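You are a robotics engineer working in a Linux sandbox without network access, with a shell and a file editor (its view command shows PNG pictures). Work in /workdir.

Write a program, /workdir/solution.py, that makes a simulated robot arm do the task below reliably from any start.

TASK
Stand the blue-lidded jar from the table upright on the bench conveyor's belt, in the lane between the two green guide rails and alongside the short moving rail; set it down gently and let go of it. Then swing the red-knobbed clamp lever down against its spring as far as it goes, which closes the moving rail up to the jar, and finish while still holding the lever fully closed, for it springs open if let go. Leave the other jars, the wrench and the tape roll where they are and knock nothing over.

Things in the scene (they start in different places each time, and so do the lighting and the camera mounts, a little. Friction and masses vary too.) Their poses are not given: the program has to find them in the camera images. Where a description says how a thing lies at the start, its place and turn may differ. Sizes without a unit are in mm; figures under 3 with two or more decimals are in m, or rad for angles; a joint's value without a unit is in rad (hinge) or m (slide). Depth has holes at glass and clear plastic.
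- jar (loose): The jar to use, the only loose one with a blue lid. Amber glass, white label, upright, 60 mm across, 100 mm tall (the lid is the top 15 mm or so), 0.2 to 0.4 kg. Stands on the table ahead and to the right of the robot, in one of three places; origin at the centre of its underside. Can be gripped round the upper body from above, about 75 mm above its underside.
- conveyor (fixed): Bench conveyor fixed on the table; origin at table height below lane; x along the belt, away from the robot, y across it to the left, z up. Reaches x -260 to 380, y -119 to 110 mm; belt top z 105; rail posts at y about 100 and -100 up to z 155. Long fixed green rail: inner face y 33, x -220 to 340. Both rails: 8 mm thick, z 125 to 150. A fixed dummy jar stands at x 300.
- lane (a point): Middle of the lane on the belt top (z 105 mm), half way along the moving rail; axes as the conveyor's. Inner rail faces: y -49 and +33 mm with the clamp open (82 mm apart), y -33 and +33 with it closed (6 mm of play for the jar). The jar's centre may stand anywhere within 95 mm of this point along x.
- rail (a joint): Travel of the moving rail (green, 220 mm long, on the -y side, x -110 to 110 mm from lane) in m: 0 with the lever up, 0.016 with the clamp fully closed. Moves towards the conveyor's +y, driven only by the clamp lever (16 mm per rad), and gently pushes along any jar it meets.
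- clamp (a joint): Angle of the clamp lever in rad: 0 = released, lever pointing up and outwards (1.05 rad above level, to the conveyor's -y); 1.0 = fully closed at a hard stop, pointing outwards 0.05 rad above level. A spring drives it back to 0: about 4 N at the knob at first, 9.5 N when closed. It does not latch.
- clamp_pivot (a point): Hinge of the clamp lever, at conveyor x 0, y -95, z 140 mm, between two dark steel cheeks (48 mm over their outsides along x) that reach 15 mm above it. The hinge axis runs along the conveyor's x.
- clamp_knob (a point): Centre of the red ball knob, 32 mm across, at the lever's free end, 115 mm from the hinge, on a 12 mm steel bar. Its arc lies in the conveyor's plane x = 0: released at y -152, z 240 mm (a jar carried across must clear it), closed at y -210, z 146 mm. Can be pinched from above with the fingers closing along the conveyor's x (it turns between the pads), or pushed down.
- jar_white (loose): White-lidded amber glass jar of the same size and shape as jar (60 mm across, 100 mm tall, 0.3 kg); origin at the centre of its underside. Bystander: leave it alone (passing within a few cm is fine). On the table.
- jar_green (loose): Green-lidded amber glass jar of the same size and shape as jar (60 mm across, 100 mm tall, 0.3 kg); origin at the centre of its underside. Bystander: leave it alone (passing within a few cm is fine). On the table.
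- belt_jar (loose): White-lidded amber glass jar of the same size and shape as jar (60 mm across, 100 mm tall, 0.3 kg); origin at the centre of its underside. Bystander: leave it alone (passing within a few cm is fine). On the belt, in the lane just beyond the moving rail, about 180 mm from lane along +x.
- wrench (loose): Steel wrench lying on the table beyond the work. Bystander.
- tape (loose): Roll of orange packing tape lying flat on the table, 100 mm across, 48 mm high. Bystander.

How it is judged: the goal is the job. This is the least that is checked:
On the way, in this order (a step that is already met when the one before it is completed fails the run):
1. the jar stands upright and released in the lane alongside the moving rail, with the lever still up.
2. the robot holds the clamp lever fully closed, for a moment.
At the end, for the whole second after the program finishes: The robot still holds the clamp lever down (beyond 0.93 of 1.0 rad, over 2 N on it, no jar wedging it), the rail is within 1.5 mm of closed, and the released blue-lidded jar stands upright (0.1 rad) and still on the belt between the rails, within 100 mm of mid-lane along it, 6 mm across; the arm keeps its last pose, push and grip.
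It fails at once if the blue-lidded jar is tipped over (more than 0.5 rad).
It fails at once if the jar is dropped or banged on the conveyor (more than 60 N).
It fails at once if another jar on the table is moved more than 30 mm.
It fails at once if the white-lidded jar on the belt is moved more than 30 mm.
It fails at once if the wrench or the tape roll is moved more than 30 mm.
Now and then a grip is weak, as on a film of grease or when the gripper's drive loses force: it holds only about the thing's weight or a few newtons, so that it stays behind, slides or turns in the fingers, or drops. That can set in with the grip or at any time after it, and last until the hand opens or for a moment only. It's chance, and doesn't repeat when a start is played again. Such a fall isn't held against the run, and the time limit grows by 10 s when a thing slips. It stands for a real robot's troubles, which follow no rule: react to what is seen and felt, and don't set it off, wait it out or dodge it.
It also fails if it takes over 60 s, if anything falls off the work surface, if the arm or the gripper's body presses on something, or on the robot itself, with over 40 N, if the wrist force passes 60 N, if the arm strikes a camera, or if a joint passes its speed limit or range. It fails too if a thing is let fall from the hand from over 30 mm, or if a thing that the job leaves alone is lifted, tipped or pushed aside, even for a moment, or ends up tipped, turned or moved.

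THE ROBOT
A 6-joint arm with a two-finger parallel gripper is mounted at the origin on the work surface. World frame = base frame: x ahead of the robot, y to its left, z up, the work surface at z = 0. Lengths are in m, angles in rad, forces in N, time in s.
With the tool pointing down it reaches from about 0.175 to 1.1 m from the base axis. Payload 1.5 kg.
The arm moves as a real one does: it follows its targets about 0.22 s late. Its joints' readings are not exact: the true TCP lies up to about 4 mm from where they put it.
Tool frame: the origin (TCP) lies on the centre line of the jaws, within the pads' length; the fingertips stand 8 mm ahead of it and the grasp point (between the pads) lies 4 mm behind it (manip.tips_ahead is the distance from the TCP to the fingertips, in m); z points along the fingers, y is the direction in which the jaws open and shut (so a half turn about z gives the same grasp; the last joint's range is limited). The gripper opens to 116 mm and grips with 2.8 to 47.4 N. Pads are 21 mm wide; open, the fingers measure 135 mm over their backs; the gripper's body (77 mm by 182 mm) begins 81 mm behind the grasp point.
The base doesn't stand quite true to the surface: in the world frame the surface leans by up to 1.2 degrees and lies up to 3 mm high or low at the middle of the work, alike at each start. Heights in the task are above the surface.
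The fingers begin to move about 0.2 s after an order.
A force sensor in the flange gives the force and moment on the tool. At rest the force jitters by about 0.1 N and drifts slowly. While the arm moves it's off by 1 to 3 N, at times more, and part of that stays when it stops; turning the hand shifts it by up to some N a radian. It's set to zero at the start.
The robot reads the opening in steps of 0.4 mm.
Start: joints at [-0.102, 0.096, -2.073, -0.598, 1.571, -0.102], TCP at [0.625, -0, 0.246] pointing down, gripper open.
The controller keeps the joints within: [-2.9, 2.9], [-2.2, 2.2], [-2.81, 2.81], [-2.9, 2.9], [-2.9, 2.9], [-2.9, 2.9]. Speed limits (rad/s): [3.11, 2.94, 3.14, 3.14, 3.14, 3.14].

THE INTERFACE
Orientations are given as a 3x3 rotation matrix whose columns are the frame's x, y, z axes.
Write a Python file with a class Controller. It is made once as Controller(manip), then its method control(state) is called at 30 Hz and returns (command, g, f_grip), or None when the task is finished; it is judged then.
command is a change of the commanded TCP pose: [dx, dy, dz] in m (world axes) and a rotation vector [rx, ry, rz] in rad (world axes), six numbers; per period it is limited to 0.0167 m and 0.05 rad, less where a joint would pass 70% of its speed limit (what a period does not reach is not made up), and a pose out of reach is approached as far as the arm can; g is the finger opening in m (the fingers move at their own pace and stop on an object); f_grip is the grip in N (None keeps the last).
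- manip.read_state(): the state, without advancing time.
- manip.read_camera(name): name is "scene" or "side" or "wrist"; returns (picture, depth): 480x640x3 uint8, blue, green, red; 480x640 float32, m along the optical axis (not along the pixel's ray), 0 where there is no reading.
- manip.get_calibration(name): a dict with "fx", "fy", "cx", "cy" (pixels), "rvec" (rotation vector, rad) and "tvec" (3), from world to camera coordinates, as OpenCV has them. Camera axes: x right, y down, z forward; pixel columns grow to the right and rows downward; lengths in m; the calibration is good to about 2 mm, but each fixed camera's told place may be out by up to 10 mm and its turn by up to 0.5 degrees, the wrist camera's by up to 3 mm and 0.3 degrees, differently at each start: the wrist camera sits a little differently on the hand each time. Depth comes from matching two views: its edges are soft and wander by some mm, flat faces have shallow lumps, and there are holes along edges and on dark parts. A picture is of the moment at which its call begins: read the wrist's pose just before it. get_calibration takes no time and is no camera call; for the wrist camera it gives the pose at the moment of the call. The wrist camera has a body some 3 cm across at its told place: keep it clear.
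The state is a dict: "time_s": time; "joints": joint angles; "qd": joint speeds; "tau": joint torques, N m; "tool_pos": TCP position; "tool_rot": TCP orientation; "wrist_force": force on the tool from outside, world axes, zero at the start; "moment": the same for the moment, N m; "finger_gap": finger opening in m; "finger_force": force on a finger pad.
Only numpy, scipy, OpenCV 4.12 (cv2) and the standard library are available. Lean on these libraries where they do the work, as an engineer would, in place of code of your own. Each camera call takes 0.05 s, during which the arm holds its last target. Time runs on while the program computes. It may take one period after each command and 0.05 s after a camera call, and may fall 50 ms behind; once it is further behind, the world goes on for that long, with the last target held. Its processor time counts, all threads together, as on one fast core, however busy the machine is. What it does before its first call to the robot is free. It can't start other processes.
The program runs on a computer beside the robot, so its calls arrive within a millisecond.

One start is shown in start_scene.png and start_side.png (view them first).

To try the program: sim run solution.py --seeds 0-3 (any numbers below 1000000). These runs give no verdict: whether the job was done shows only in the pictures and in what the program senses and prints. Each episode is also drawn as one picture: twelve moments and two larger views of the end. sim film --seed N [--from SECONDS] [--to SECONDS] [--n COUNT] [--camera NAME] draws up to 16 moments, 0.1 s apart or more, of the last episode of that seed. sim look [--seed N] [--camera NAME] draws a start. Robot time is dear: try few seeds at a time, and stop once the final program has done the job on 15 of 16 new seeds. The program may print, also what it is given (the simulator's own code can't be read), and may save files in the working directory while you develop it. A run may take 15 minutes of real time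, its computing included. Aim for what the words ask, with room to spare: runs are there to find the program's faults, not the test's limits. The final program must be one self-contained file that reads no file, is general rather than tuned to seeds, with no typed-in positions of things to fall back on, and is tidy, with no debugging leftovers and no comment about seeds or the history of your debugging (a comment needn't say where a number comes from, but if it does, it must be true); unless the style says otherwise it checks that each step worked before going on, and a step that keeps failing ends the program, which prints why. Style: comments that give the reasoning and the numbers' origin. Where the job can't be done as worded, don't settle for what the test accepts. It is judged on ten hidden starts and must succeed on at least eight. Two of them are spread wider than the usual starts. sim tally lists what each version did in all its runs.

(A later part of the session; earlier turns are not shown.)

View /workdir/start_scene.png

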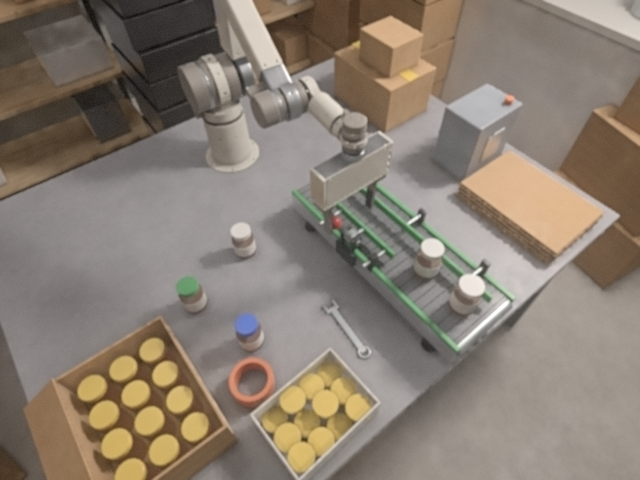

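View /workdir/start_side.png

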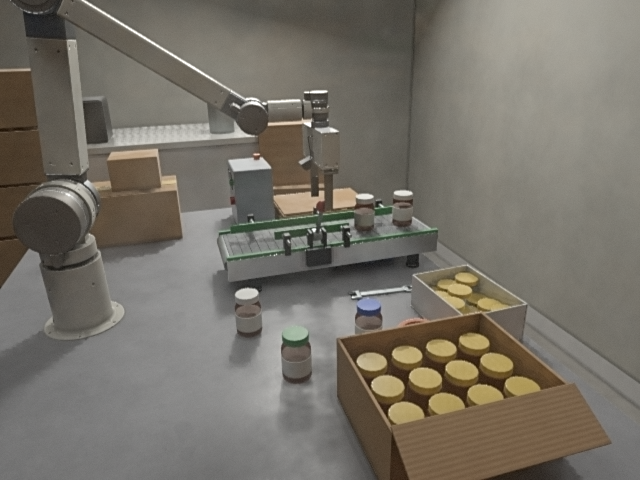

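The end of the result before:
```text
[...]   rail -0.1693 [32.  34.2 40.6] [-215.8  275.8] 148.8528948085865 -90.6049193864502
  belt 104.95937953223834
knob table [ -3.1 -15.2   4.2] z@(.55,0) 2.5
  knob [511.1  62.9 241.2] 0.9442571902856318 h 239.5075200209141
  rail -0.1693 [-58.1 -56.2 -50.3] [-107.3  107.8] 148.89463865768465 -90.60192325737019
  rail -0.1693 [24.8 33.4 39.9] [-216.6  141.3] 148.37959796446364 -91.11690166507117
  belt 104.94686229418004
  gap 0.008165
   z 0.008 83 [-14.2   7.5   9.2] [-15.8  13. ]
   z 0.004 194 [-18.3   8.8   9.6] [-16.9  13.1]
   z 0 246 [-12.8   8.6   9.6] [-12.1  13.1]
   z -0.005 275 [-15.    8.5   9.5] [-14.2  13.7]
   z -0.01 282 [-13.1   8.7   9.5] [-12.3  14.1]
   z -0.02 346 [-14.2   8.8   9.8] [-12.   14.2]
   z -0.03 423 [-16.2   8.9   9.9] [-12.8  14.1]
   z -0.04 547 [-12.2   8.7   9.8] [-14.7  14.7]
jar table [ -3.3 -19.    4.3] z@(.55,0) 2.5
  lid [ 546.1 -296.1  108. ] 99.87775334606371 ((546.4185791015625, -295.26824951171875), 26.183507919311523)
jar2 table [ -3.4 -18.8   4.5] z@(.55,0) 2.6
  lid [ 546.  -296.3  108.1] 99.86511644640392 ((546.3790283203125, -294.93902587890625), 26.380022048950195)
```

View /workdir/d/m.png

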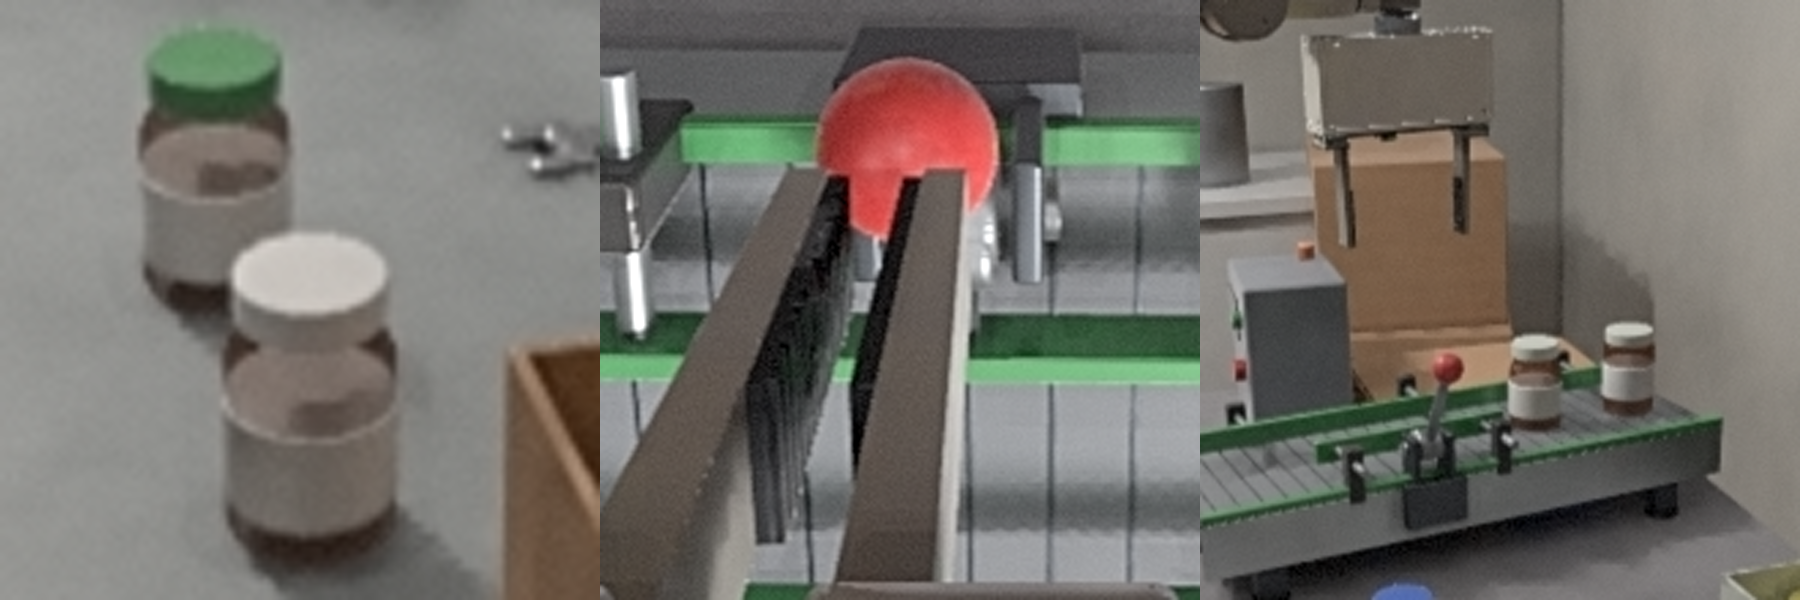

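```bash
cd /workdir; cat > solution.py <<'E'
"""Stand the blue-lidded jar in the conveyor's lane, then hold the clamp lever closed.

The fixed cameras (out by up to 10 mm) only tell the hand where to look. Whatever is
touched is measured with the wrist camera from close by, so that the arm's own error
largely cancels, and contacts are found by force. Units: m, rad, N, s.
"""
from collections import deque, namedtuple

import cv2
import numpy as np
from scipy.ndimage import uniform_filter1d
from scipy.optimize import least_squares
from scipy.spatial.transform import Rotation, Slerp

DT = 1 / 30
X, Y, Z = np.eye(3)

# From the task description. Conveyor frame: x along the belt, z up from the table.
JAR_HEIGHT, JAR_RADIUS = 0.100, 0.030
BELT_TOP, RAIL_TOP = 0.105, 0.150
FIXED_RAIL_Y, OPEN_RAIL_Y = 0.037, -0.053       # middles of the 8 mm thick rails
PIVOT = np.array([0.0, -0.095, 0.140])
LEVER_LENGTH, LEVER_RISE, KNOB_RADIUS = 0.115, 1.05, 0.016
FULL_OPENING = 0.116

LID_RADIUS = 0.026      # measured in wrist pictures
GRIP_FORCE = 40.0       # ten times the heaviest jar's weight
GRIP_HEIGHT = 0.066     # TCP over the jar's underside: pads reach below the shoulder
JAR_OPENING = 0.090     # 15 mm to spare on each side of the jar
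CARRY_HEIGHT = 0.200    # underside clears the 155 mm posts even after sliding 40 mm
CROSSING_X = -0.100     # the jar passes beside the knob, on the side without a belt jar
PLACE_Y = -0.006        # 9 mm from the fixed rail, 13 mm from the open one
TRAVEL_HEIGHT = 0.310   # the empty fingers pass 45 mm over the knob
PUSH_TILT = 0.6         # lean of the hand as it meets the raised lever, see push_pose
STOP_FORCE = 5.0        # push beyond the spring's force that marks the hard stop
ATTEMPTS = 4

Frame = namedtuple("Frame", "origin axes")
Lid = namedtuple("Lid", "centre axis")          # top face and its outward normal


class StepFailed(Exception):
    """A check found that a step did not work; the message says why."""


# ---------------------------------------------------------------- geometry

def unit(v):
    return v / np.linalg.norm(v)


def turn(rotvec):
    return Rotation.from_rotvec(rotvec).as_matrix()


def align(a, b):
    """The smallest rotation that takes direction a to direction b."""
    return Rotation.align_vectors([b], [a])[0].as_matrix()


def angle_between(a, b):
    return np.arccos(np.clip(a @ b, -1, 1))


def pointing_down(yaw, up=Z):
    """Tool orientation square to a surface, its x (the camera's side) along yaw."""
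    return align(Z, up) @ turn(yaw * Z) @ np.diag([1.0, -1.0, -1.0])


def to_world(frame, point):
    return frame.origin + frame.axes @ np.asarray(point)


def to_local(frame, points):
    return (points - frame.origin) @ frame.axes


def knob_at(angle):
    """Knob centre in the conveyor frame for a clamp angle."""
    rise = LEVER_RISE - angle
    return PIVOT + LEVER_LENGTH * np.array([0.0, -np.cos(rise), np.sin(rise)])


def clamp_angle(knob):
    """Clamp angle for a knob centre in the conveyor frame."""
    _, y, z = knob - PIVOT
    return LEVER_RISE - np.arctan2(z, -y)


def fit_plane(points, tolerance):
    """Point and normal of the best supported plane: RANSAC, then least squares."""
    points = points[::max(1, len(points) // 1500)].astype(float)
    a, b, c = points[np.random.default_rng(0).integers(len(points), size=(3, 80))]
    normals = np.cross(b - a, c - a)
    limits = tolerance * np.linalg.norm(normals, axis=1)
    support = np.abs(points @ normals.T - np.sum(a * normals, axis=1)) < limits
    inliers = support[:, support.sum(axis=0).argmax()]
    for _ in range(3):
        centre = points[inliers].mean(axis=0)
        normal = np.linalg.eigh(np.cov(points[inliers].T))[1][:, 0]
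        inliers = np.abs((points - centre) @ normal) < tolerance
    return centre, normal


# -------------------------------------------------------------- perception

class View:
    """One picture as world points with colour masks."""

    def __init__(self, manip, camera):
        state = manip.read_state()
        cal = manip.get_calibration(camera)
        picture, depth = manip.read_camera(camera)
        self.tool = Frame(state["tool_pos"], state["tool_rot"])
        rot = turn(np.ravel(cal["rvec"]))
        self.eye = -rot.T @ np.ravel(cal["tvec"])
        row, col = np.ogrid[:depth.shape[0], :depth.shape[1]]
        seen = cv2.merge([np.float32((col - cal["cx"]) / cal["fx"]) * depth,
                          np.float32((row - cal["cy"]) / cal["fy"]) * depth, depth])
        self.points = cv2.transform(seen, np.c_[rot.T, self.eye])
        self.valid = depth > 0
        # Hues read from pictures (OpenCV's 0 to 180): knob 2, rails 63, lid 113.
        hue, sat, val = cv2.split(cv2.cvtColor(picture, cv2.COLOR_BGR2HSV))
        lit = self.valid & (val > 30)
        self.red = lit & ((hue < 7) | (hue > 170)) & (sat > 100)
        self.green = lit & (hue > 45) & (hue < 90) & (sat > 50)
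        self.blue = lit & (hue > 100) & (hue < 130) & (sat > 65)

    def table(self):
        """Point and upward normal of the work surface, which lies near z = 0."""
        points = self.points[::4, ::4][self.valid[::4, ::4]]
        points = points[np.abs(points[:, 2]) < 0.035]
        if len(points) < 200:
            raise StepFailed("the table is not in view")
        point, normal = fit_plane(points, 0.003)
        return point, normal * np.sign(normal[2])

    def heights(self):
        """Every pixel's height over the work surface."""
        point, up = self.table()
        return cv2.transform(self.points, np.r_[up, -up @ point][None])

    def blobs(self, mask, radius):
        """Point sets, largest first, of the patches that suit a round thing's size."""
        count, labels, stats, _ = cv2.connectedComponentsWithStats(mask.astype(np.uint8))
        areas = stats[:, cv2.CC_STAT_AREA]
        found = []
        for label in sorted(range(1, count), key=lambda i: -areas[i])[:8]:
            if areas[label] >= 15:
                points = self.points[labels == label].astype(float)
                spread = np.median(np.linalg.norm(points - np.median(points, axis=0), axis=1))
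                if 0.3 * radius < spread < 1.2 * radius:    # a full disc gives 0.7
                    found.append(points)
        return found


def rail_offsets(y):
    """Signed distance across the belt from the nearer guide rail, clamp open."""
    return y - np.where(y > (FIXED_RAIL_Y + OPEN_RAIL_Y) / 2, FIXED_RAIL_Y, OPEN_RAIL_Y)


def rough_conveyor(views):
    """Conveyor frame from the fixed cameras: the red patch and the heading that put
    most green points on the rails. This also rules out other red things."""
    knobs, green = [], []
    for view in views:
        height = view.heights()
        at_knob = np.abs(height - knob_at(0)[2]) < 0.035
        for blob in view.blobs(view.red & at_knob, KNOB_RADIUS):
            face = np.median(blob, axis=0)
            knobs.append(face + 0.7 * KNOB_RADIUS * unit(face - view.eye))
        # The belt's green edge strips lie lower than the rails' 125 mm.
        green.append(view.points[view.green & (height > 0.125) & (height < 0.165)])
    green = np.vstack(green)
    best, best_score = None, 40
    for knob in knobs:
        for yaw in np.radians(np.arange(-70, 70)):
            axes = turn(yaw * Z)
            frame = Frame(knob - axes @ knob_at(0), axes)
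            x, y, _ = to_local(frame, green).T
            score = np.exp(-(rail_offsets(y[np.abs(x) < 0.35]) / 0.015) ** 2).sum()
            if score > best_score:
                best, best_score = frame, score
    if best is None:
        raise StepFailed("the fixed cameras show no red knob beside green rails")
    return best


def measure_knob(view, near, reach):
    """Knob centre from a sphere fit to the red points within reach of a place."""
    points = view.points[view.red].astype(float)
    points = points[np.linalg.norm(points - near, axis=1) < reach]
    if len(points) < 150:
        raise StepFailed("the wrist camera does not see the knob")
    face = np.median(points, axis=0)
    points = points[::max(1, len(points) // 500)]
    return least_squares(lambda c: np.linalg.norm(points - c, axis=1) - KNOB_RADIUS,
                         face + 0.7 * KNOB_RADIUS * unit(face - view.eye),
                         loss="cauchy", f_scale=0.001).x


def measure_conveyor(view, rough):
    """Conveyor frame from the wrist camera: lean from the table, place from the knob,
    heading from the rails' tops, which must then lie where the task says."""
    level = align(Z, view.table()[1])
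    knob = measure_knob(view, to_world(rough, knob_at(0)), 0.06)
    tops = view.points[view.green & (np.abs(view.heights() - RAIL_TOP) < 0.005)]
    if len(tops) < 500:
        raise StepFailed("the wrist camera does not see the rails")

    def frame(yaw):
        axes = level @ turn(yaw * Z)
        return Frame(knob - axes @ knob_at(0), axes)

    fit = least_squares(lambda yaw: rail_offsets(to_local(frame(yaw), tops[::4])[:, 1]),
                        heading(rough), loss="soft_l1", f_scale=0.003)
    if np.median(np.abs(fit.fun)) > 0.005:
        raise StepFailed("the rails do not lie where the knob puts them")
    return frame(fit.x)


def heading(frame):
    return np.arctan2(frame.axes[1, 0], frame.axes[0, 0])


def measure_lid(view):
    """The blue lid's top face in a wrist picture, or None."""
    for points in view.blobs(view.blue, LID_RADIUS):
        if len(points) < 300:
            break
        centre, axis = fit_plane(points, 0.0015)
        axis = axis * np.sign(axis @ (view.eye - centre))
        face = Frame(centre, align(Z, axis))
        local = to_local(face, points)
        flat = local[np.abs(local[:, 2]) < 0.003, :2]
        (x, y), radius = cv2.minEnclosingCircle(np.float32(1000 * flat))
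        if abs(radius / 1000 - LID_RADIUS) < 0.005:
            return Lid(to_world(face, [x / 1000, y / 1000, 0]), axis)
    return None


def free_yaw(obstacles, preferred):
    """Hand yaw near the preferred one that keeps the open fingers up to 30 mm clear of
    obstacle points, which are given relative to the jar."""
    def merit(yaw):
        local = np.abs(obstacles @ turn(yaw * Z))[:, :2]
        # Half the pads' width, and half the opening plus a finger's thickness.
        gaps = np.linalg.norm(np.maximum(local - [0.011, JAR_OPENING / 2 + 0.010], 0), axis=1)
        nearest = np.sort(np.r_[gaps, np.full(10, 0.030)])[:10]     # outweighs stray points
        return nearest.mean() - 0.004 * abs(yaw - preferred)

    return max(preferred + np.radians(np.arange(-90, 91, 5)), key=merit)


# ------------------------------------------------------------------ motion

class Arm:
    """Tracks the commanded pose. Its motions are generators of one command a period."""

    def __init__(self, state):
        self.state = state
        self.pos, self.rot = np.array(state["tool_pos"]), np.array(state["tool_rot"])
        self.opening = FULL_OPENING
        self.forces = deque(maxlen=8)

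    def update(self, state):
        self.state = state
        self.forces.append(state["wrist_force"])

    def force(self, periods=3):
        """Wrist force averaged over the last periods."""
        return np.mean(list(self.forces)[-periods:], axis=0)

    def command(self, pos, rot):
        step = np.r_[pos - self.pos, Rotation.from_matrix(rot @ self.rot.T).as_rotvec()]
        self.pos, self.rot = pos, rot
        return step, self.opening, GRIP_FORCE

    def wait(self, seconds):
        for _ in range(round(seconds / DT)):
            yield self.command(self.pos, self.rot)

    def move(self, *poses, speed=0.3, settle=0.4, watch=None):
        """Pass through (position, orientation) poses, calling watch every period.

        Speeds (and 1 rad/s in turning) stay well under the controller's limits, so no
        part of a command is lost. A 0.43 s moving average ramps the speed and rounds
        corners by about 20 mm at most. The settling time covers the arm's lag.
        """
        places = np.array([self.pos] + [pose[0] for pose in poses])
        rots = Rotation.from_matrix([self.rot] + [pose[1] for pose in poses])
        spans = np.maximum(np.linalg.norm(np.diff(places, axis=0), axis=1) / speed,
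                           (rots[1:] * rots[:-1].inv()).magnitude())
        knots = np.r_[0, np.cumsum(spans + 1e-3)]
        clock = np.clip(DT * np.arange(-5, knots[-1] / DT + 7), 0, knots[-1])
        path = np.column_stack([np.interp(clock, knots, axis) for axis in places.T] + [clock])
        path = uniform_filter1d(path, 13, axis=0, mode="nearest")
        turns = Slerp(knots, rots)(np.clip(path[:, 3], 0, knots[-1])).as_matrix()
        for pos, rot in zip(path[:, :3], turns):
            yield self.command(pos, rot)
            if watch:
                watch()
        yield from self.wait(settle)

    def rise(self, height):
        """The pose straight above the present one, at least at this height."""
        return np.r_[self.pos[:2], max(self.pos[2], height)], self.rot

    def fingers(self, opening):
        """Set the opening and wait until the fingers, which start 0.2 s late, stop."""
        self.opening = opening
        yield from self.wait(0.3)
        for _ in range(20):
            before = self.state["finger_gap"]
            yield from self.wait(0.1)
            if abs(self.state["finger_gap"] - before) < 0.0005:
                break

    def touch_down(self, distance, speed, force):
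        """Creep down until the upward force has grown by force; tells if it did."""
        rest = self.force(6)[2]
        for _ in range(round(distance / speed / DT)):
            yield self.command(self.pos - speed * DT * Z, self.rot)
            if self.force()[2] - rest > force:
                return True
        return False


# -------------------------------------------------------------------- task

class Controller:
    def __init__(self, manip):
        self.manip = manip
        self.arm = Arm(manip.read_state())
        self.conveyor = None
        self.program = self.run()

    def control(self, state):
        self.arm.update(state)
        return next(self.program, None)

    def run(self):
        for name, step in (("finding the conveyor", self.find_conveyor),
                           ("standing the jar in the lane", self.deliver_jar),
                           ("closing the clamp", self.close_clamp)):
            for _ in range(ATTEMPTS):
                try:
                    yield from step()
                    break
                except StepFailed as failure:
                    self.report(f"{name} failed: {failure}")
            else:
                self.report(f"giving up: {name} failed {ATTEMPTS} times")
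                return

    def report(self, text):
        print(f"[{self.arm.state['time_s']:.1f} s] {text}")

    def look(self, camera="wrist"):
        return View(self.manip, camera)

    def work_yaw(self):
        """Jaws along the belt and the camera on the lever's side. A quarter turn either
        way from here stays within the last joint's range."""
        return heading(self.conveyor) - np.pi / 2

    def over_conveyor(self, x, y, z):
        """Tool pose, pointing down, at a place in the conveyor frame."""
        return (to_world(self.conveyor, [x, y, z]),
                pointing_down(self.work_yaw(), self.conveyor.axes[:, 2]))

    def find_conveyor(self):
        arm = self.arm
        # The fingers start level with the knob and may hide it: go straight up first.
        yield from arm.move(arm.rise(min(arm.pos[2] + 0.13, 0.5)), settle=0.1)
        self.conveyor = rough_conveyor([self.look("side"), self.look("scene")])
        # From here the knob and both rails are in the picture, ahead of the fingers.
        yield from arm.move(self.over_conveyor(0, -0.05, 0.36), settle=0.5)
        self.conveyor = measure_conveyor(self.look(), self.conveyor)

    # ---- the jar

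    def deliver_jar(self):
        lid = yield from self.find_jar()
        if not self.in_lane(lid):
            yield from self.pick(lid)
            yield from self.carry()
            yield from self.place()

    def in_lane(self, lid):
        """Upright on the belt between the open rails, well within the moving rail."""
        x, y, z = to_local(self.conveyor, lid.centre)
        return (abs(x) < 0.08 and -0.022 < y < 0.006
                and abs(z - BELT_TOP - JAR_HEIGHT) < 0.005
                and angle_between(lid.axis, self.conveyor.axes[:, 2]) < 0.1)

    def find_jar(self):
        """Bring the open hand over the jar, turned clear of its neighbours."""
        arm = self.arm
        for camera in ("scene", "side"):
            view = self.look(camera)
            height = view.heights()
            in_reach = np.hypot(view.points[..., 0], view.points[..., 1]) < 1.1
            blobs = view.blobs(view.blue & in_reach & (height > 0) & (height < 0.23), LID_RADIUS)
            if blobs:
                break
        else:
            raise StepFailed("the fixed cameras show no blue lid")
        top = np.median(blobs[0], axis=0)
        around = view.points[view.valid & (view.points[..., 2] > top[2] - 0.055)] - top
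        distance = np.hypot(around[:, 0], around[:, 1])
        near = (distance > JAR_RADIUS + 0.012) & (distance < 0.1) & (around[:, 2] < 0.06)
        rot = pointing_down(free_yaw(around[near], self.work_yaw()))
        arm.opening = JAR_OPENING
        yield from arm.move(arm.rise(TRAVEL_HEIGHT), (np.r_[top[:2], TRAVEL_HEIGHT], rot),
                            (top + 0.08 * Z, rot))
        lid = measure_lid(self.look())
        if lid is None or angle_between(lid.axis, Z) > 0.3:
            raise StepFailed("the wrist camera shows no upright blue-lidded jar")
        return lid

    def check_grip(self):
        """Fingers closer together than the lid is wide hold nothing."""
        if self.arm.state["finger_gap"] < 2 * LID_RADIUS - 0.010:
            raise StepFailed("the jar is not between the fingers")

    def lid_in_hand(self):
        """The held jar's lid in the tool frame."""
        self.check_grip()
        view = self.look()
        lid = measure_lid(view)
        if lid is None:
            raise StepFailed("the lid is not seen in the hand")
        return Lid(to_local(view.tool, lid.centre), lid.axis @ view.tool.axes)

    def pick(self, lid):
        """Grip the jar and lift it a little to see that it comes along."""
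        arm = self.arm
        up = self.conveyor.axes[:, 2]
        rot = align(-arm.rot[:, 2], up) @ arm.rot
        foot = lid.centre - JAR_HEIGHT * up
        yield from arm.move((lid.centre + 0.04 * up, rot), (foot + GRIP_HEIGHT * up, rot),
                            speed=0.2, settle=0.2)
        yield from arm.fingers(0.0)
        gripped = self.lid_in_hand()
        yield from arm.move((arm.pos + 0.015 * up, rot), settle=0.2)
        lifted = self.lid_in_hand()
        if np.linalg.norm(lifted.centre - gripped.centre) > 0.003:
            yield from self.set_down(foot, rot, lifted)
            raise StepFailed("the jar slid in the fingers as it was lifted")

    def carry(self):
        arm = self.arm
        z = CARRY_HEIGHT + GRIP_HEIGHT
        # Cross the lever's span (conveyor y -0.17 to -0.09) with a jar's width to spare.
        start_y = to_local(self.conveyor, arm.pos)[1]
        route = [self.over_conveyor(CROSSING_X, y, z) for y in (-0.23, -0.08) if y > start_y]
        route.append(self.over_conveyor(0, PLACE_Y, z))
        yield from arm.move(arm.rise(route[0][0][2]), *route, watch=self.check_grip, settle=0.2)

    def set_down(self, foot, rot, held):
        """Stand the jar, as it now sits in the hand, on a point and let go of it."""
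        arm = self.arm
        up = self.conveyor.axes[:, 2]
        # Flat pads leave the jar free to turn about the tool's y only.
        axis = unit(held.axis * [1, 0, 1])
        rot = align(rot @ axis, up) @ rot
        standing = foot - rot @ (held.centre - JAR_HEIGHT * axis)
        above = standing + max((arm.pos - standing) @ up, 0.004) * up
        yield from arm.move((above, rot), (standing + 0.004 * up, rot), speed=0.15, settle=0.3,
                            watch=self.check_grip)
        # 1.5 N is over the sensor's noise, yet less than the lightest jar weighs.
        touched = yield from arm.touch_down(0.012, 0.008, 1.5)
        self.report(f"touch {touched} {(arm.pos - standing) @ up} {held}")
        yield from arm.fingers(JAR_OPENING)

    def place(self):
        arm = self.arm
        yield from self.set_down(*self.over_conveyor(0, PLACE_Y, BELT_TOP), self.lid_in_hand())
        yield from arm.move(arm.rise(TRAVEL_HEIGHT))
        lid = measure_lid(self.look())
        if lid is None or not self.in_lane(lid):
            raise StepFailed("the released jar does not stand in the lane")
        x, y, _ = 1000 * to_local(self.conveyor, lid.centre)
        self.report(f"jar stands in the lane at x {x:.0f} mm, y {y:.0f} mm")

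    # ---- the clamp

    def push_pose(self, angle, clearance=0.0):
        """Tool pose that puts the flat of the fingertips on the knob at a clamp angle.

        The raised knob moves mostly sideways, so a vertical push could jam by friction.
        The hand therefore starts leaning, 0.45 rad off the knob's path, and comes upright
        with the lever. The rest of the lever's turn rolls the ball 6 mm along the 21 mm
        wide fingertips, ending in their middle.
        """
        tilt = PUSH_TILT * (1 - angle)
        rot = turn(-tilt * self.conveyor.axes[:, 0]) @ self.over_conveyor(0, 0, 0)[1]
        roll = KNOB_RADIUS * (1 - PUSH_TILT) * (1 - angle)
        knob_in_tool = [roll, 0, self.manip.tips_ahead + KNOB_RADIUS + clearance]
        return to_world(self.conveyor, knob_at(angle)) - rot @ knob_in_tool, rot

    def seen_knob(self):
        """Knob centre in the conveyor frame, wherever it is on its arc."""
        mid_arc = to_world(self.conveyor, knob_at(0.5))
        return to_local(self.conveyor, measure_knob(self.look(), mid_arc, 0.09))

    def close_clamp(self):
        arm = self.arm
        if arm.pos[2] < TRAVEL_HEIGHT:
            yield from arm.move(arm.rise(TRAVEL_HEIGHT), speed=0.15)
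        free = arm.force(6)

        def check_force():
            # Three times the spring's greatest force, half the wrist's limit.
            if np.linalg.norm(arm.force() - free) > 30:
                raise StepFailed("the lever is blocked")

        arm.opening = 0.004     # the two tips make one face, about 20 mm square
        yield from arm.move(self.push_pose(0, 0.05), self.push_pose(0, 0.02))
        shift = self.seen_knob() - knob_at(0)
        self.report(f"shift {shift}")
        if np.linalg.norm(shift) > 0.010:
            raise StepFailed("the knob is not at its released place")
        self.conveyor = Frame(to_world(self.conveyor, shift), self.conveyor.axes)

        # Stop 6 mm short of the hard stop and find it by force.
        arc = [self.push_pose(angle) for angle in np.linspace(0, 0.95, 20)]
        yield from arm.move(*arc, speed=0.05, watch=check_force)
        stopped = yield from arm.touch_down(0.014, 0.005, STOP_FORCE)
        yield from arm.wait(0.6)
        push = (arm.force(6) - free)[2]
        angle = clamp_angle(self.seen_knob())
        status = f"lever seen at {angle:.3f} rad, pushed with {push:.1f} N"
        if not stopped or angle < 0.97 or push < 8:
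            raise StepFailed(f"the hard stop was not reached: {status}")
        self.report(f"clamp held closed: {status}")
E
cat > devtail.py <<'E'

import pickle, os, time as _t
np.set_printoptions(precision=4,suppress=True)
_C=Controller
class _M:
    def __init__(s,m,pre): s.m=m; s.tips_ahead=m.tips_ahead; s.read_state=m.read_state; s.get_calibration=m.get_calibration; s.fr=[]
    def read_camera(s,n):
        st=s.m.read_state(); c=s.m.get_calibration(n); r=s.m.read_camera(n); s.fr.append((n,st,c,r)); return r
class Controller(_C):
    def __init__(s,m):
        s.id='%05d'%(abs(m.get_calibration('scene')['tvec'][0])*1e9%1e5); print('id',s.id)
        super().__init__(_M(m,s.id)); s.log=[]
    def control(s,st):
        r=super().control(st)
        s.log.append(np.r_[st['time_s'],st['tool_pos'],s.arm.pos,st['wrist_force'],st['finger_gap'],st['finger_force'],st['joints']])
        if r is None or len(s.log)%30==0: np.save('d/log%s.npy'%s.id,np.array(s.log))
        if r is None: pickle.dump(s.manip.fr,open('d/fr%s.pkl'%s.id,'wb'))
        return r
E
cat solution.py devtail.py > dev.py; sim run dev.py --seeds 0-1
```

```text
seed 0: ran (34.12 s)
  peaks (forces smoothed over 0.04 s; joint_speed as a share of its limit): {'wrist_N': 27.65, 'joint_speed': 0.39}
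  printed:
    id 91274
    [10.7 s] touch True -0.0010661783109651571 Lid(centre=array([-0.0032, -0.0018, -0.0196]), axis=array([ 0.0075, -0.0004, -1.    ]))
    [11.4 s] standing the jar in the lane failed: the jar slid in the fingers as it was lifted
    [23.1 s] touch True -0.0026660240933753182 Lid(centre=array([ 0.0006,  0.0008, -0.0331]), axis=array([ 0.    ,  0.0022, -1.    ]))
    [25.1 s] jar stands in the lane at x 2 mm, y -5 mm
    [26.7 s] shift [-0.0004 -0.0008 -0.0004]
    [32.8 s] clamp held closed: lever seen at 0.985 rad, pushed with 22.8 N
seed 1: ran (25.38 s)
  peaks (forces smoothed over 0.04 s; joint_speed as a share of its limit): {'wrist_N': 28.2, 'joint_speed': 0.44}
  printed:
    id 25939
    [13.6 s] touch True -0.0026660447464689815 Lid(centre=array([-0.0014, -0.0019, -0.0328]), axis=array([ 0.003 , -0.0015, -1.    ]))
    [15.6 s] jar stands in the lane at x 2 mm, y -7 mm
    [17.9 s] shift [-0.0003 -0.0006  0.    ]
    [24.0 s] clamp held closed: lever seen at 0.992 rad, pushed with 23.5 N
seed 0 drawn, picture: /workdir/pics/film_6_0.png
seed 1 drawn, picture: /workdir/pics/film_6_1.png
2 run
```

View /workdir/pics/film_6_0.png

```bash
cd /workdir; cat > lg.py <<'E'
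import numpy as np,sys
L=np.load('d/log%s.npy'%sys.argv[1]);a,b,k=map(float,sys.argv[2:5])
for r in L[(L[:,0]>=a)&(L[:,0]<=b)][::int(k)]: print('%.2f'%r[0],'pos %.1f %.1f %.1f'%tuple(r[1:4]*1e3),'cmd-pos %.1f %.1f %.1f'%tuple((r[4:7]-r[1:4])*1e3),'F %.1f %.1f %.1f'%tuple(r[7:10]),'gap %.1f ff %.1f'%(r[10]*1e3,r[11]))
print()
E
python3 lg.py 91274 7.6 11.5 3; python3 lg.py 25939 12 14.4 2;  python3 lg.py 25939 17.9 22.4 5; python3 lg.py 25939 22.4 25 2
```

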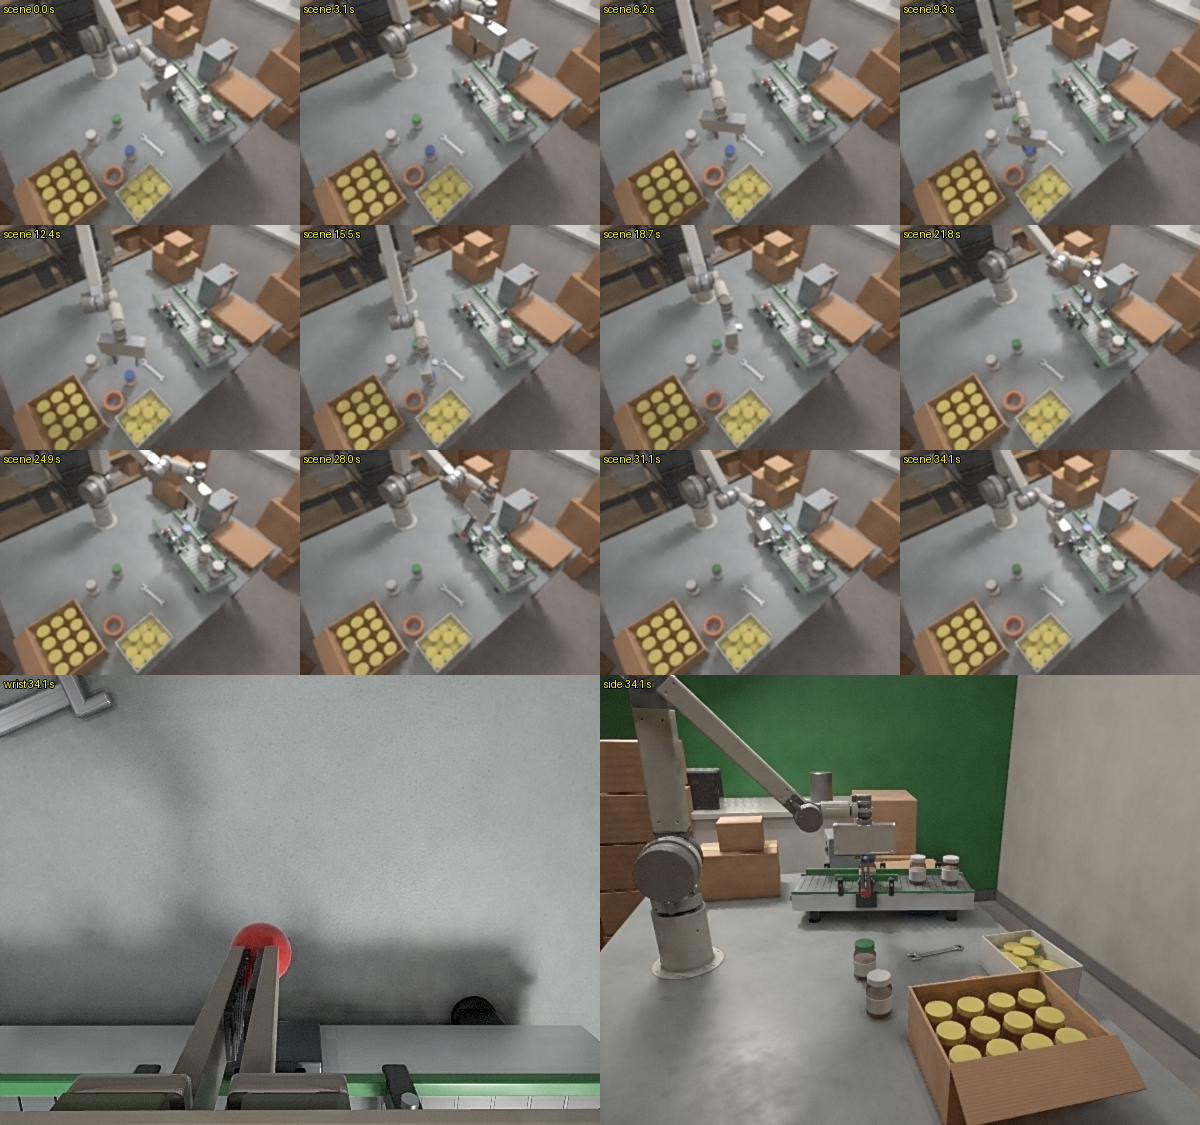

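```text
7.62 pos 677.3 -237.8 100.4 cmd-pos 1.6 3.2 -25.3 F 3.1 -2.1 -0.3 gap 90.2 ff 0.0
7.72 pos 677.6 -237.0 88.4 cmd-pos 1.3 2.4 -14.8 F 3.4 -1.8 -0.4 gap 90.2 ff 0.0
7.82 pos 678.2 -236.1 81.0 cmd-pos 0.6 1.4 -7.4 F 3.3 -1.8 -0.2 gap 90.2 ff 0.0
7.92 pos 678.9 -235.4 77.6 cmd-pos -0.0 0.7 -4.0 F 3.1 -1.3 0.1 gap 90.2 ff 0.0
8.02 pos 679.4 -235.0 76.4 cmd-pos -0.6 0.4 -2.9 F 3.1 -2.4 0.4 gap 90.2 ff 0.0
8.12 pos 679.7 -234.8 75.9 cmd-pos -0.8 0.2 -2.3 F 3.0 -1.9 0.3 gap 90.2 ff 0.0
8.22 pos 679.6 -234.7 75.5 cmd-pos -0.8 0.1 -1.9 F 2.9 -2.2 0.5 gap 85.6 ff 0.0
8.32 pos 679.5 -234.7 75.0 cmd-pos -0.7 0.1 -1.5 F 3.1 -1.9 0.4 gap 73.8 ff 0.0
8.42 pos 679.5 -234.7 74.8 cmd-pos -0.6 0.0 -1.2 F 3.2 -1.8 0.5 gap 60.7 ff 0.3
8.52 pos 679.4 -234.8 74.7 cmd-pos -0.6 0.1 -1.1 F 2.5 -2.1 2.0 gap 58.9 ff 40.0
8.67 pos 679.4 -234.7 74.7 cmd-pos -0.5 0.2 2.0 F 3.1 -2.5 0.6 gap 59.6 ff 8.9
8.77 pos 679.4 -234.7 74.7 cmd-pos -0.5 0.2 5.4 F 3.2 -2.2 0.5 gap 59.6 ff 7.3
8.87 pos 679.4 -234.7 74.7 cmd-pos -0.6 0.3 8.9 F 3.2 -2.2 0.4 gap 59.6 ff 7.3
8.97 pos 678.9 -234.5 75.8 cmd-pos -0.0 0.1 11.2 F 2.7 -2.8 -0.2 gap 59.3 ff 7.3
9.07 pos 678.6 -234.4 79.8 cmd-pos 0.2 -0.1 8.8 F 3.0 -2.4 -1.2 gap 58.9 ff 7.3
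9.17 pos 679.0 -234.6 84.7 cmd-pos -0.1 0.1 3.9 F 2.3 -2.8 3.5 gap 56.8 ff 7.8
9.27 pos 679.5 -234.8 88.3 cmd-pos -0.6 0.1 0.6 F 3.7 -1.9 4.3 gap 53.2 ff 7.2
9.42 pos 678.9 -234.5 88.7 cmd-pos 0.2 -1.0 0.9 F 4.4 -1.9 2.3 gap 52.9 ff 7.3
9.52 pos 678.7 -234.4 88.7 cmd-pos 0.6 -1.9 1.7 F 4.1 -2.3 1.6 gap 52.9 ff 7.3
9.62 pos 678.6 -234.4 88.9 cmd-pos 1.0 -2.8 2.4 F 4.0 -1.9 0.5 gap 52.9 ff 7.3
9.72 pos 678.6 -234.4 89.2 cmd-pos 1.2 -3.6 2.8 F 3.4 -2.0 -0.9 gap 52.9 ff 7.3
9.82 pos 678.6 -234.6 89.7 cmd-pos 1.2 -3.4 2.3 F 3.6 -1.8 -1.3 gap 52.9 ff 7.3
9.92 pos 678.7 -234.8 90.3 cmd-pos 1.1 -3.2 1.8 F 3.4 -1.8 -0.9 gap 52.9 ff 7.3
10.02 pos 678.8 -234.9 90.6 cmd-pos 1.0 -3.1 1.4 F 2.9 -2.0 -0.8 gap 52.9 ff 7.3
10.12 pos 679.0 -235.2 91.0 cmd-pos 0.8 -2.9 0.5 F 3.3 -2.1 -0.8 gap 52.9 ff 7.3
10.22 pos 679.8 -235.5 91.7 cmd-pos 0.0 -2.5 -1.0 F 2.5 -2.3 -1.0 gap 52.9 ff 7.3
10.32 pos 680.1 -236.0 92.1 cmd-pos -0.3 -2.0 -2.2 F 3.1 -2.0 -1.1 gap 52.9 ff 7.3
10.42 pos 680.0 -236.8 92.2 cmd-pos -0.2 -1.3 -3.1 F 3.1 -1.7 -0.6 gap 52.9 ff 7.3
10.52 pos 680.1 -237.4 92.4 cmd-pos -0.3 -0.6 -4.1 F 3.0 -1.4 -1.1 gap 52.9 ff 7.3
10.62 pos 680.6 -238.1 93.0 cmd-pos -0.8 0.0 -5.4 F 2.9 -1.6 -0.7 gap 52.9 ff 7.3
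10.72 pos 681.0 -238.4 92.7 cmd-pos -1.2 0.4 -5.7 F 3.0 -2.2 1.2 gap 52.9 ff 7.3
10.82 pos 680.9 -238.4 91.0 cmd-pos -1.1 0.4 -4.0 F 3.4 -1.8 0.7 gap 52.9 ff 7.3
10.92 pos 680.7 -238.3 89.4 cmd-pos -0.9 0.3 -2.4 F 3.8 -1.7 1.0 gap 52.9 ff 7.3
11.02 pos 680.4 -238.2 88.4 cmd-pos -0.6 0.2 -1.4 F 3.3 -2.1 -0.3 gap 61.1 ff 0.0
11.12 pos 680.3 -238.2 88.1 cmd-pos -0.5 0.2 -1.1 F 2.8 -2.2 -0.2 gap 73.5 ff 0.0
11.22 pos 680.3 -238.2 88.0 cmd-pos -0.5 0.2 -1.0 F 2.6 -1.8 -1.0 gap 85.9 ff 0.0
11.32 pos 680.5 -238.3 88.1 cmd-pos -0.7 0.3 -1.1 F 2.7 -2.3 -0.4 gap 89.5 ff 0.0
11.42 pos 680.5 -238.3 88.1 cmd-pos -0.7 0.3 -0.3 F 2.8 -2.5 -0.1 gap 89.8 ff 0.0

12.00 pos 579.3 178.3 241.1 cmd-pos -2.9 -1.6 -37.0 F -3.4 -0.6 -3.9 gap 58.9 ff 40.0
12.07 pos 578.0 178.0 230.8 cmd-pos -1.6 -1.4 -35.1 F -4.0 0.2 -3.8 gap 58.9 ff 40.0
12.13 pos 577.4 177.9 220.9 cmd-pos -1.0 -1.4 -32.1 F -4.4 0.4 -4.0 gap 58.9 ff 40.0
12.20 pos 577.2 177.9 211.8 cmd-pos -0.8 -1.4 -28.3 F -4.3 0.9 -3.5 gap 58.9 ff 40.0
12.27 pos 577.1 177.8 203.3 cmd-pos -0.7 -1.4 -23.7 F -4.0 0.8 -4.1 gap 58.9 ff 40.0
12.33 pos 576.9 177.8 195.9 cmd-pos -0.5 -1.4 -18.6 F -3.7 -0.3 -3.8 gap 58.9 ff 40.0
12.40 pos 576.6 177.7 189.7 cmd-pos -0.2 -1.4 -13.2 F -4.0 -0.1 -3.3 gap 58.9 ff 40.0
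12.47 pos 576.4 177.7 185.1 cmd-pos -0.0 -1.3 -8.5 F -4.2 0.6 -3.3 gap 58.9 ff 40.0
12.53 pos 576.4 177.7 181.9 cmd-pos 0.0 -1.3 -5.4 F -4.4 0.3 -3.6 gap 58.9 ff 40.0
12.60 pos 576.5 177.7 180.1 cmd-pos -0.0 -1.3 -3.6 F -4.3 0.5 -3.2 gap 58.9 ff 40.0
12.67 pos 576.6 177.7 179.3 cmd-pos -0.2 -1.3 -2.8 F -4.3 0.6 -3.1 gap 58.9 ff 40.0
12.73 pos 576.8 177.7 178.9 cmd-pos -0.3 -1.4 -2.6 F -4.5 0.4 -2.9 gap 58.9 ff 40.0
12.80 pos 576.8 177.8 178.6 cmd-pos -0.4 -1.4 -2.9 F -4.2 0.6 -3.1 gap 58.9 ff 40.0
12.87 pos 576.8 177.8 178.3 cmd-pos -0.4 -1.4 -3.1 F -4.3 0.5 -3.3 gap 58.9 ff 40.0
12.93 pos 576.8 177.6 177.8 cmd-pos -0.4 -1.3 -3.2 F -4.3 0.7 -3.3 gap 58.9 ff 40.0
13.00 pos 576.9 177.2 177.2 cmd-pos -0.4 -0.9 -3.1 F -4.1 -0.1 -3.2 gap 58.9 ff 40.0
13.07 pos 576.9 176.8 176.6 cmd-pos -0.5 -0.5 -3.0 F -4.1 0.2 -3.1 gap 58.9 ff 40.0
13.13 pos 576.9 176.6 176.0 cmd-pos -0.5 -0.2 -2.9 F -4.2 0.2 -2.8 gap 58.9 ff 40.0
13.20 pos 576.9 176.4 175.4 cmd-pos -0.5 -0.1 -2.9 F -4.6 0.1 -3.1 gap 58.9 ff 40.0
13.27 pos 576.9 176.4 174.8 cmd-pos -0.5 0.0 -2.8 F -4.0 0.9 -3.4 gap 58.9 ff 40.0
13.33 pos 576.9 176.3 174.2 cmd-pos -0.5 0.0 -2.8 F -4.2 0.7 -3.2 gap 58.9 ff 40.0
13.40 pos 576.9 176.3 173.7 cmd-pos -0.5 0.1 -2.8 F -4.1 0.3 -3.1 gap 58.9 ff 40.0
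13.47 pos 576.9 176.3 173.2 cmd-pos -0.5 0.1 -2.8 F -3.9 0.4 -2.9 gap 58.9 ff 40.0
13.53 pos 577.0 176.3 172.7 cmd-pos -0.6 0.1 -2.9 F -4.6 0.2 -0.2 gap 58.9 ff 40.0
13.60 pos 577.5 176.4 172.7 cmd-pos -1.0 -0.0 -2.8 F -4.9 0.3 1.2 gap 58.9 ff 40.0
13.67 pos 577.8 176.5 172.7 cmd-pos -1.4 -0.1 -2.8 F -5.2 0.3 4.6 gap 58.9 ff 40.0
13.73 pos 578.0 176.5 172.6 cmd-pos -1.6 -0.1 -2.8 F -6.2 0.4 7.1 gap 58.9 ff 40.0
13.80 pos 578.1 176.5 172.6 cmd-pos -1.7 -0.2 -2.7 F -3.5 0.7 1.1 gap 60.4 ff 0.1
13.87 pos 577.9 176.5 172.0 cmd-pos -1.5 -0.1 -2.2 F -3.8 1.0 -0.2 gap 67.1 ff 0.0
13.93 pos 577.6 176.4 171.4 cmd-pos -1.2 -0.0 -1.6 F -4.3 0.8 0.1 gap 75.3 ff 0.0
14.00 pos 577.4 176.4 171.1 cmd-pos -1.0 0.0 -1.2 F -3.9 0.6 0.3 gap 83.8 ff 0.0
14.07 pos 577.3 176.3 170.9 cmd-pos -0.8 0.0 -1.1 F -4.3 0.4 0.6 gap 88.4 ff 0.0
14.13 pos 577.2 176.3 170.9 cmd-pos -0.8 0.0 -1.0 F -4.4 0.8 0.1 gap 89.5 ff 0.0
14.20 pos 577.2 176.3 170.9 cmd-pos -0.8 0.0 -1.0 F -4.0 0.8 0.2 gap 89.8 ff 0.0
14.27 pos 577.2 176.3 170.8 cmd-pos -0.8 0.0 -0.2 F -4.1 0.5 0.2 gap 89.8 ff 0.0
14.33 pos 577.2 176.3 170.8 cmd-pos -0.8 0.0 3.6 F -4.1 0.1 0.2 gap 90.2 ff 0.0
14.40 pos 577.2 176.3 170.8 cmd-pos -0.8 0.0 10.5 F -4.2 0.7 0.3 gap 90.2 ff 0.0

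17.92 pos 599.2 66.4 277.1 cmd-pos -0.7 -1.2 -2.8 F -3.9 2.6 1.0 gap 3.9 ff 0.0
18.13 pos 599.2 65.5 275.9 cmd-pos -0.5 -1.4 -3.1 F -4.7 2.5 1.2 gap 3.9 ff 0.0
18.30 pos 599.3 64.6 274.5 cmd-pos -0.2 -3.5 -5.9 F -4.3 2.4 1.1 gap 3.9 ff 0.0
18.47 pos 599.6 62.3 271.2 cmd-pos 0.3 -6.1 -8.6 F -4.7 2.2 1.6 gap 3.9 ff 0.0
18.63 pos 600.1 58.2 265.9 cmd-pos 0.8 -8.0 -8.4 F -4.2 2.7 1.0 gap 3.9 ff 0.0
18.80 pos 600.8 52.6 260.4 cmd-pos 1.3 -9.5 -6.9 F -4.3 2.4 0.7 gap 3.9 ff 0.0
18.97 pos 602.3 46.0 257.0 cmd-pos 1.1 -10.2 -7.1 F -9.6 2.8 7.3 gap 3.9 ff 3.4
19.13 pos 603.7 38.4 253.3 cmd-pos 0.9 -9.5 -7.6 F -10.2 1.5 8.6 gap 3.9 ff 3.8
19.30 pos 605.0 31.2 249.4 cmd-pos 0.8 -9.1 -8.4 F -9.8 1.9 7.6 gap 3.9 ff 3.7
19.47 pos 606.2 24.6 245.4 cmd-pos 0.8 -8.9 -9.4 F -9.3 2.2 7.3 gap 3.9 ff 3.4
19.63 pos 607.4 18.0 240.4 cmd-pos 0.7 -8.3 -10.0 F -9.5 2.1 7.4 gap 3.9 ff 3.6
19.80 pos 608.5 11.8 235.2 cmd-pos 0.5 -7.7 -10.7 F -8.5 1.3 7.9 gap 3.9 ff 3.7
19.97 pos 609.5 5.9 229.5 cmd-pos 0.4 -7.0 -11.3 F -9.0 2.2 8.0 gap 3.9 ff 3.8
20.13 pos 610.5 0.4 223.4 cmd-pos 0.3 -6.4 -11.9 F -9.6 1.6 8.4 gap 3.9 ff 3.9
20.30 pos 611.4 -4.7 216.9 cmd-pos 0.1 -5.6 -12.4 F -9.4 1.1 7.6 gap 3.9 ff 4.0
20.47 pos 612.2 -9.3 210.1 cmd-pos 0.0 -4.8 -12.8 F -8.7 0.3 8.2 gap 3.9 ff 4.1
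20.63 pos 612.9 -13.5 202.9 cmd-pos -0.1 -4.0 -13.2 F -7.8 -0.3 8.9 gap 3.9 ff 4.3
20.80 pos 613.4 -17.2 195.5 cmd-pos -0.2 -2.8 -12.3 F -5.4 -0.9 9.1 gap 3.9 ff 4.3
20.97 pos 613.8 -20.2 188.3 cmd-pos -0.3 -1.2 -9.0 F -2.3 -0.5 9.5 gap 3.9 ff 4.3
21.13 pos 613.9 -22.1 183.2 cmd-pos -0.4 0.4 -4.7 F -0.3 -0.1 9.2 gap 3.9 ff 4.1
21.30 pos 614.0 -22.8 180.8 cmd-pos -0.5 1.2 -2.3 F 0.7 -0.1 9.4 gap 3.9 ff 4.0
21.47 pos 614.0 -23.0 180.2 cmd-pos -0.5 1.4 -1.7 F 0.7 -0.7 9.4 gap 3.9 ff 4.1
21.63 pos 614.0 -23.1 180.0 cmd-pos -0.5 1.4 -2.2 F 1.0 -0.8 10.0 gap 3.9 ff 4.1
21.80 pos 614.1 -23.1 179.7 cmd-pos -0.6 1.5 -2.7 F 0.0 -0.9 10.0 gap 3.9 ff 4.2
21.97 pos 614.2 -23.3 179.1 cmd-pos -0.7 1.6 -2.9 F -1.2 -1.5 9.7 gap 3.9 ff 4.3
22.13 pos 614.3 -23.4 178.4 cmd-pos -0.8 1.8 -3.0 F -2.1 -2.0 9.7 gap 3.9 ff 4.5
22.30 pos 614.4 -23.6 177.7 cmd-pos -0.9 1.9 -3.2 F -3.4 -2.9 10.2 gap 3.9 ff 4.6

22.40 pos 614.4 -23.6 177.2 cmd-pos -0.9 2.0 -3.2 F -4.6 -3.0 10.2 gap 3.9 ff 4.7
22.47 pos 614.5 -23.7 176.9 cmd-pos -0.9 2.0 -3.3 F -5.1 -3.5 10.5 gap 3.9 ff 4.8
22.53 pos 614.5 -23.7 176.7 cmd-pos -1.0 2.1 -3.3 F -5.5 -3.6 10.4 gap 3.9 ff 4.8
22.60 pos 614.6 -23.8 176.4 cmd-pos -1.0 2.1 -3.4 F -6.0 -3.6 10.6 gap 3.9 ff 4.9
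22.67 pos 614.6 -23.9 176.1 cmd-pos -1.1 2.2 -3.4 F -6.3 -4.3 10.2 gap 3.9 ff 4.9
22.73 pos 614.6 -23.9 175.8 cmd-pos -1.1 2.2 -3.5 F -7.0 -4.8 10.1 gap 3.9 ff 5.0
22.80 pos 614.7 -24.0 175.5 cmd-pos -1.1 2.3 -3.5 F -7.5 -4.5 10.4 gap 3.9 ff 5.0
22.87 pos 614.7 -24.0 175.2 cmd-pos -1.2 2.4 -3.5 F -7.6 -4.9 10.5 gap 3.9 ff 5.1
22.93 pos 614.7 -24.1 174.9 cmd-pos -1.2 2.4 -3.6 F -8.0 -5.0 10.5 gap 3.9 ff 5.1
23.00 pos 614.8 -24.1 174.6 cmd-pos -1.2 2.5 -3.6 F -9.0 -5.4 10.7 gap 3.9 ff 5.2
23.07 pos 614.8 -24.2 174.3 cmd-pos -1.3 2.5 -3.7 F -9.2 -4.8 10.6 gap 3.9 ff 5.2
23.13 pos 614.8 -24.2 174.0 cmd-pos -1.3 2.6 -3.7 F -9.8 -5.3 10.7 gap 3.9 ff 5.2
23.20 pos 614.9 -24.3 173.7 cmd-pos -1.3 2.6 -3.7 F -10.1 -5.2 10.6 gap 3.9 ff 5.2
23.27 pos 614.9 -24.3 173.5 cmd-pos -1.4 2.7 -3.8 F -10.5 -5.5 10.6 gap 4.3 ff 5.3
23.33 pos 615.0 -24.4 173.2 cmd-pos -1.4 2.7 -3.9 F -12.9 -5.3 13.6 gap 4.3 ff 6.8
23.40 pos 615.0 -24.4 173.1 cmd-pos -1.5 2.8 -4.1 F -14.7 -5.3 15.6 gap 4.3 ff 8.1
23.47 pos 615.1 -24.4 173.0 cmd-pos -1.6 2.8 -4.0 F -16.8 -4.9 18.0 gap 4.3 ff 9.2
23.53 pos 615.1 -24.5 172.9 cmd-pos -1.6 2.8 -3.9 F -18.1 -4.8 19.9 gap 4.3 ff 10.4
23.60 pos 615.2 -24.5 172.8 cmd-pos -1.6 2.8 -3.8 F -18.8 -4.6 21.8 gap 4.3 ff 11.4
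23.67 pos 615.2 -24.5 172.7 cmd-pos -1.6 2.8 -3.7 F -19.3 -4.6 22.2 gap 4.3 ff 11.7
23.73 pos 615.2 -24.5 172.7 cmd-pos -1.7 2.8 -3.7 F -19.5 -4.3 22.4 gap 4.3 ff 11.8
23.80 pos 615.2 -24.5 172.7 cmd-pos -1.7 2.8 -3.7 F -19.8 -4.3 22.9 gap 4.3 ff 12.0
23.87 pos 615.2 -24.5 172.7 cmd-pos -1.7 2.8 -3.7 F -20.1 -4.2 23.2 gap 4.3 ff 12.1
23.93 pos 615.2 -24.5 172.7 cmd-pos -1.7 2.8 -3.7 F -20.1 -4.4 22.9 gap 4.3 ff 12.1
24.00 pos 615.2 -24.5 172.7 cmd-pos -1.7 2.8 -3.7 F -20.0 -4.0 23.3 gap 4.3 ff 12.2
```

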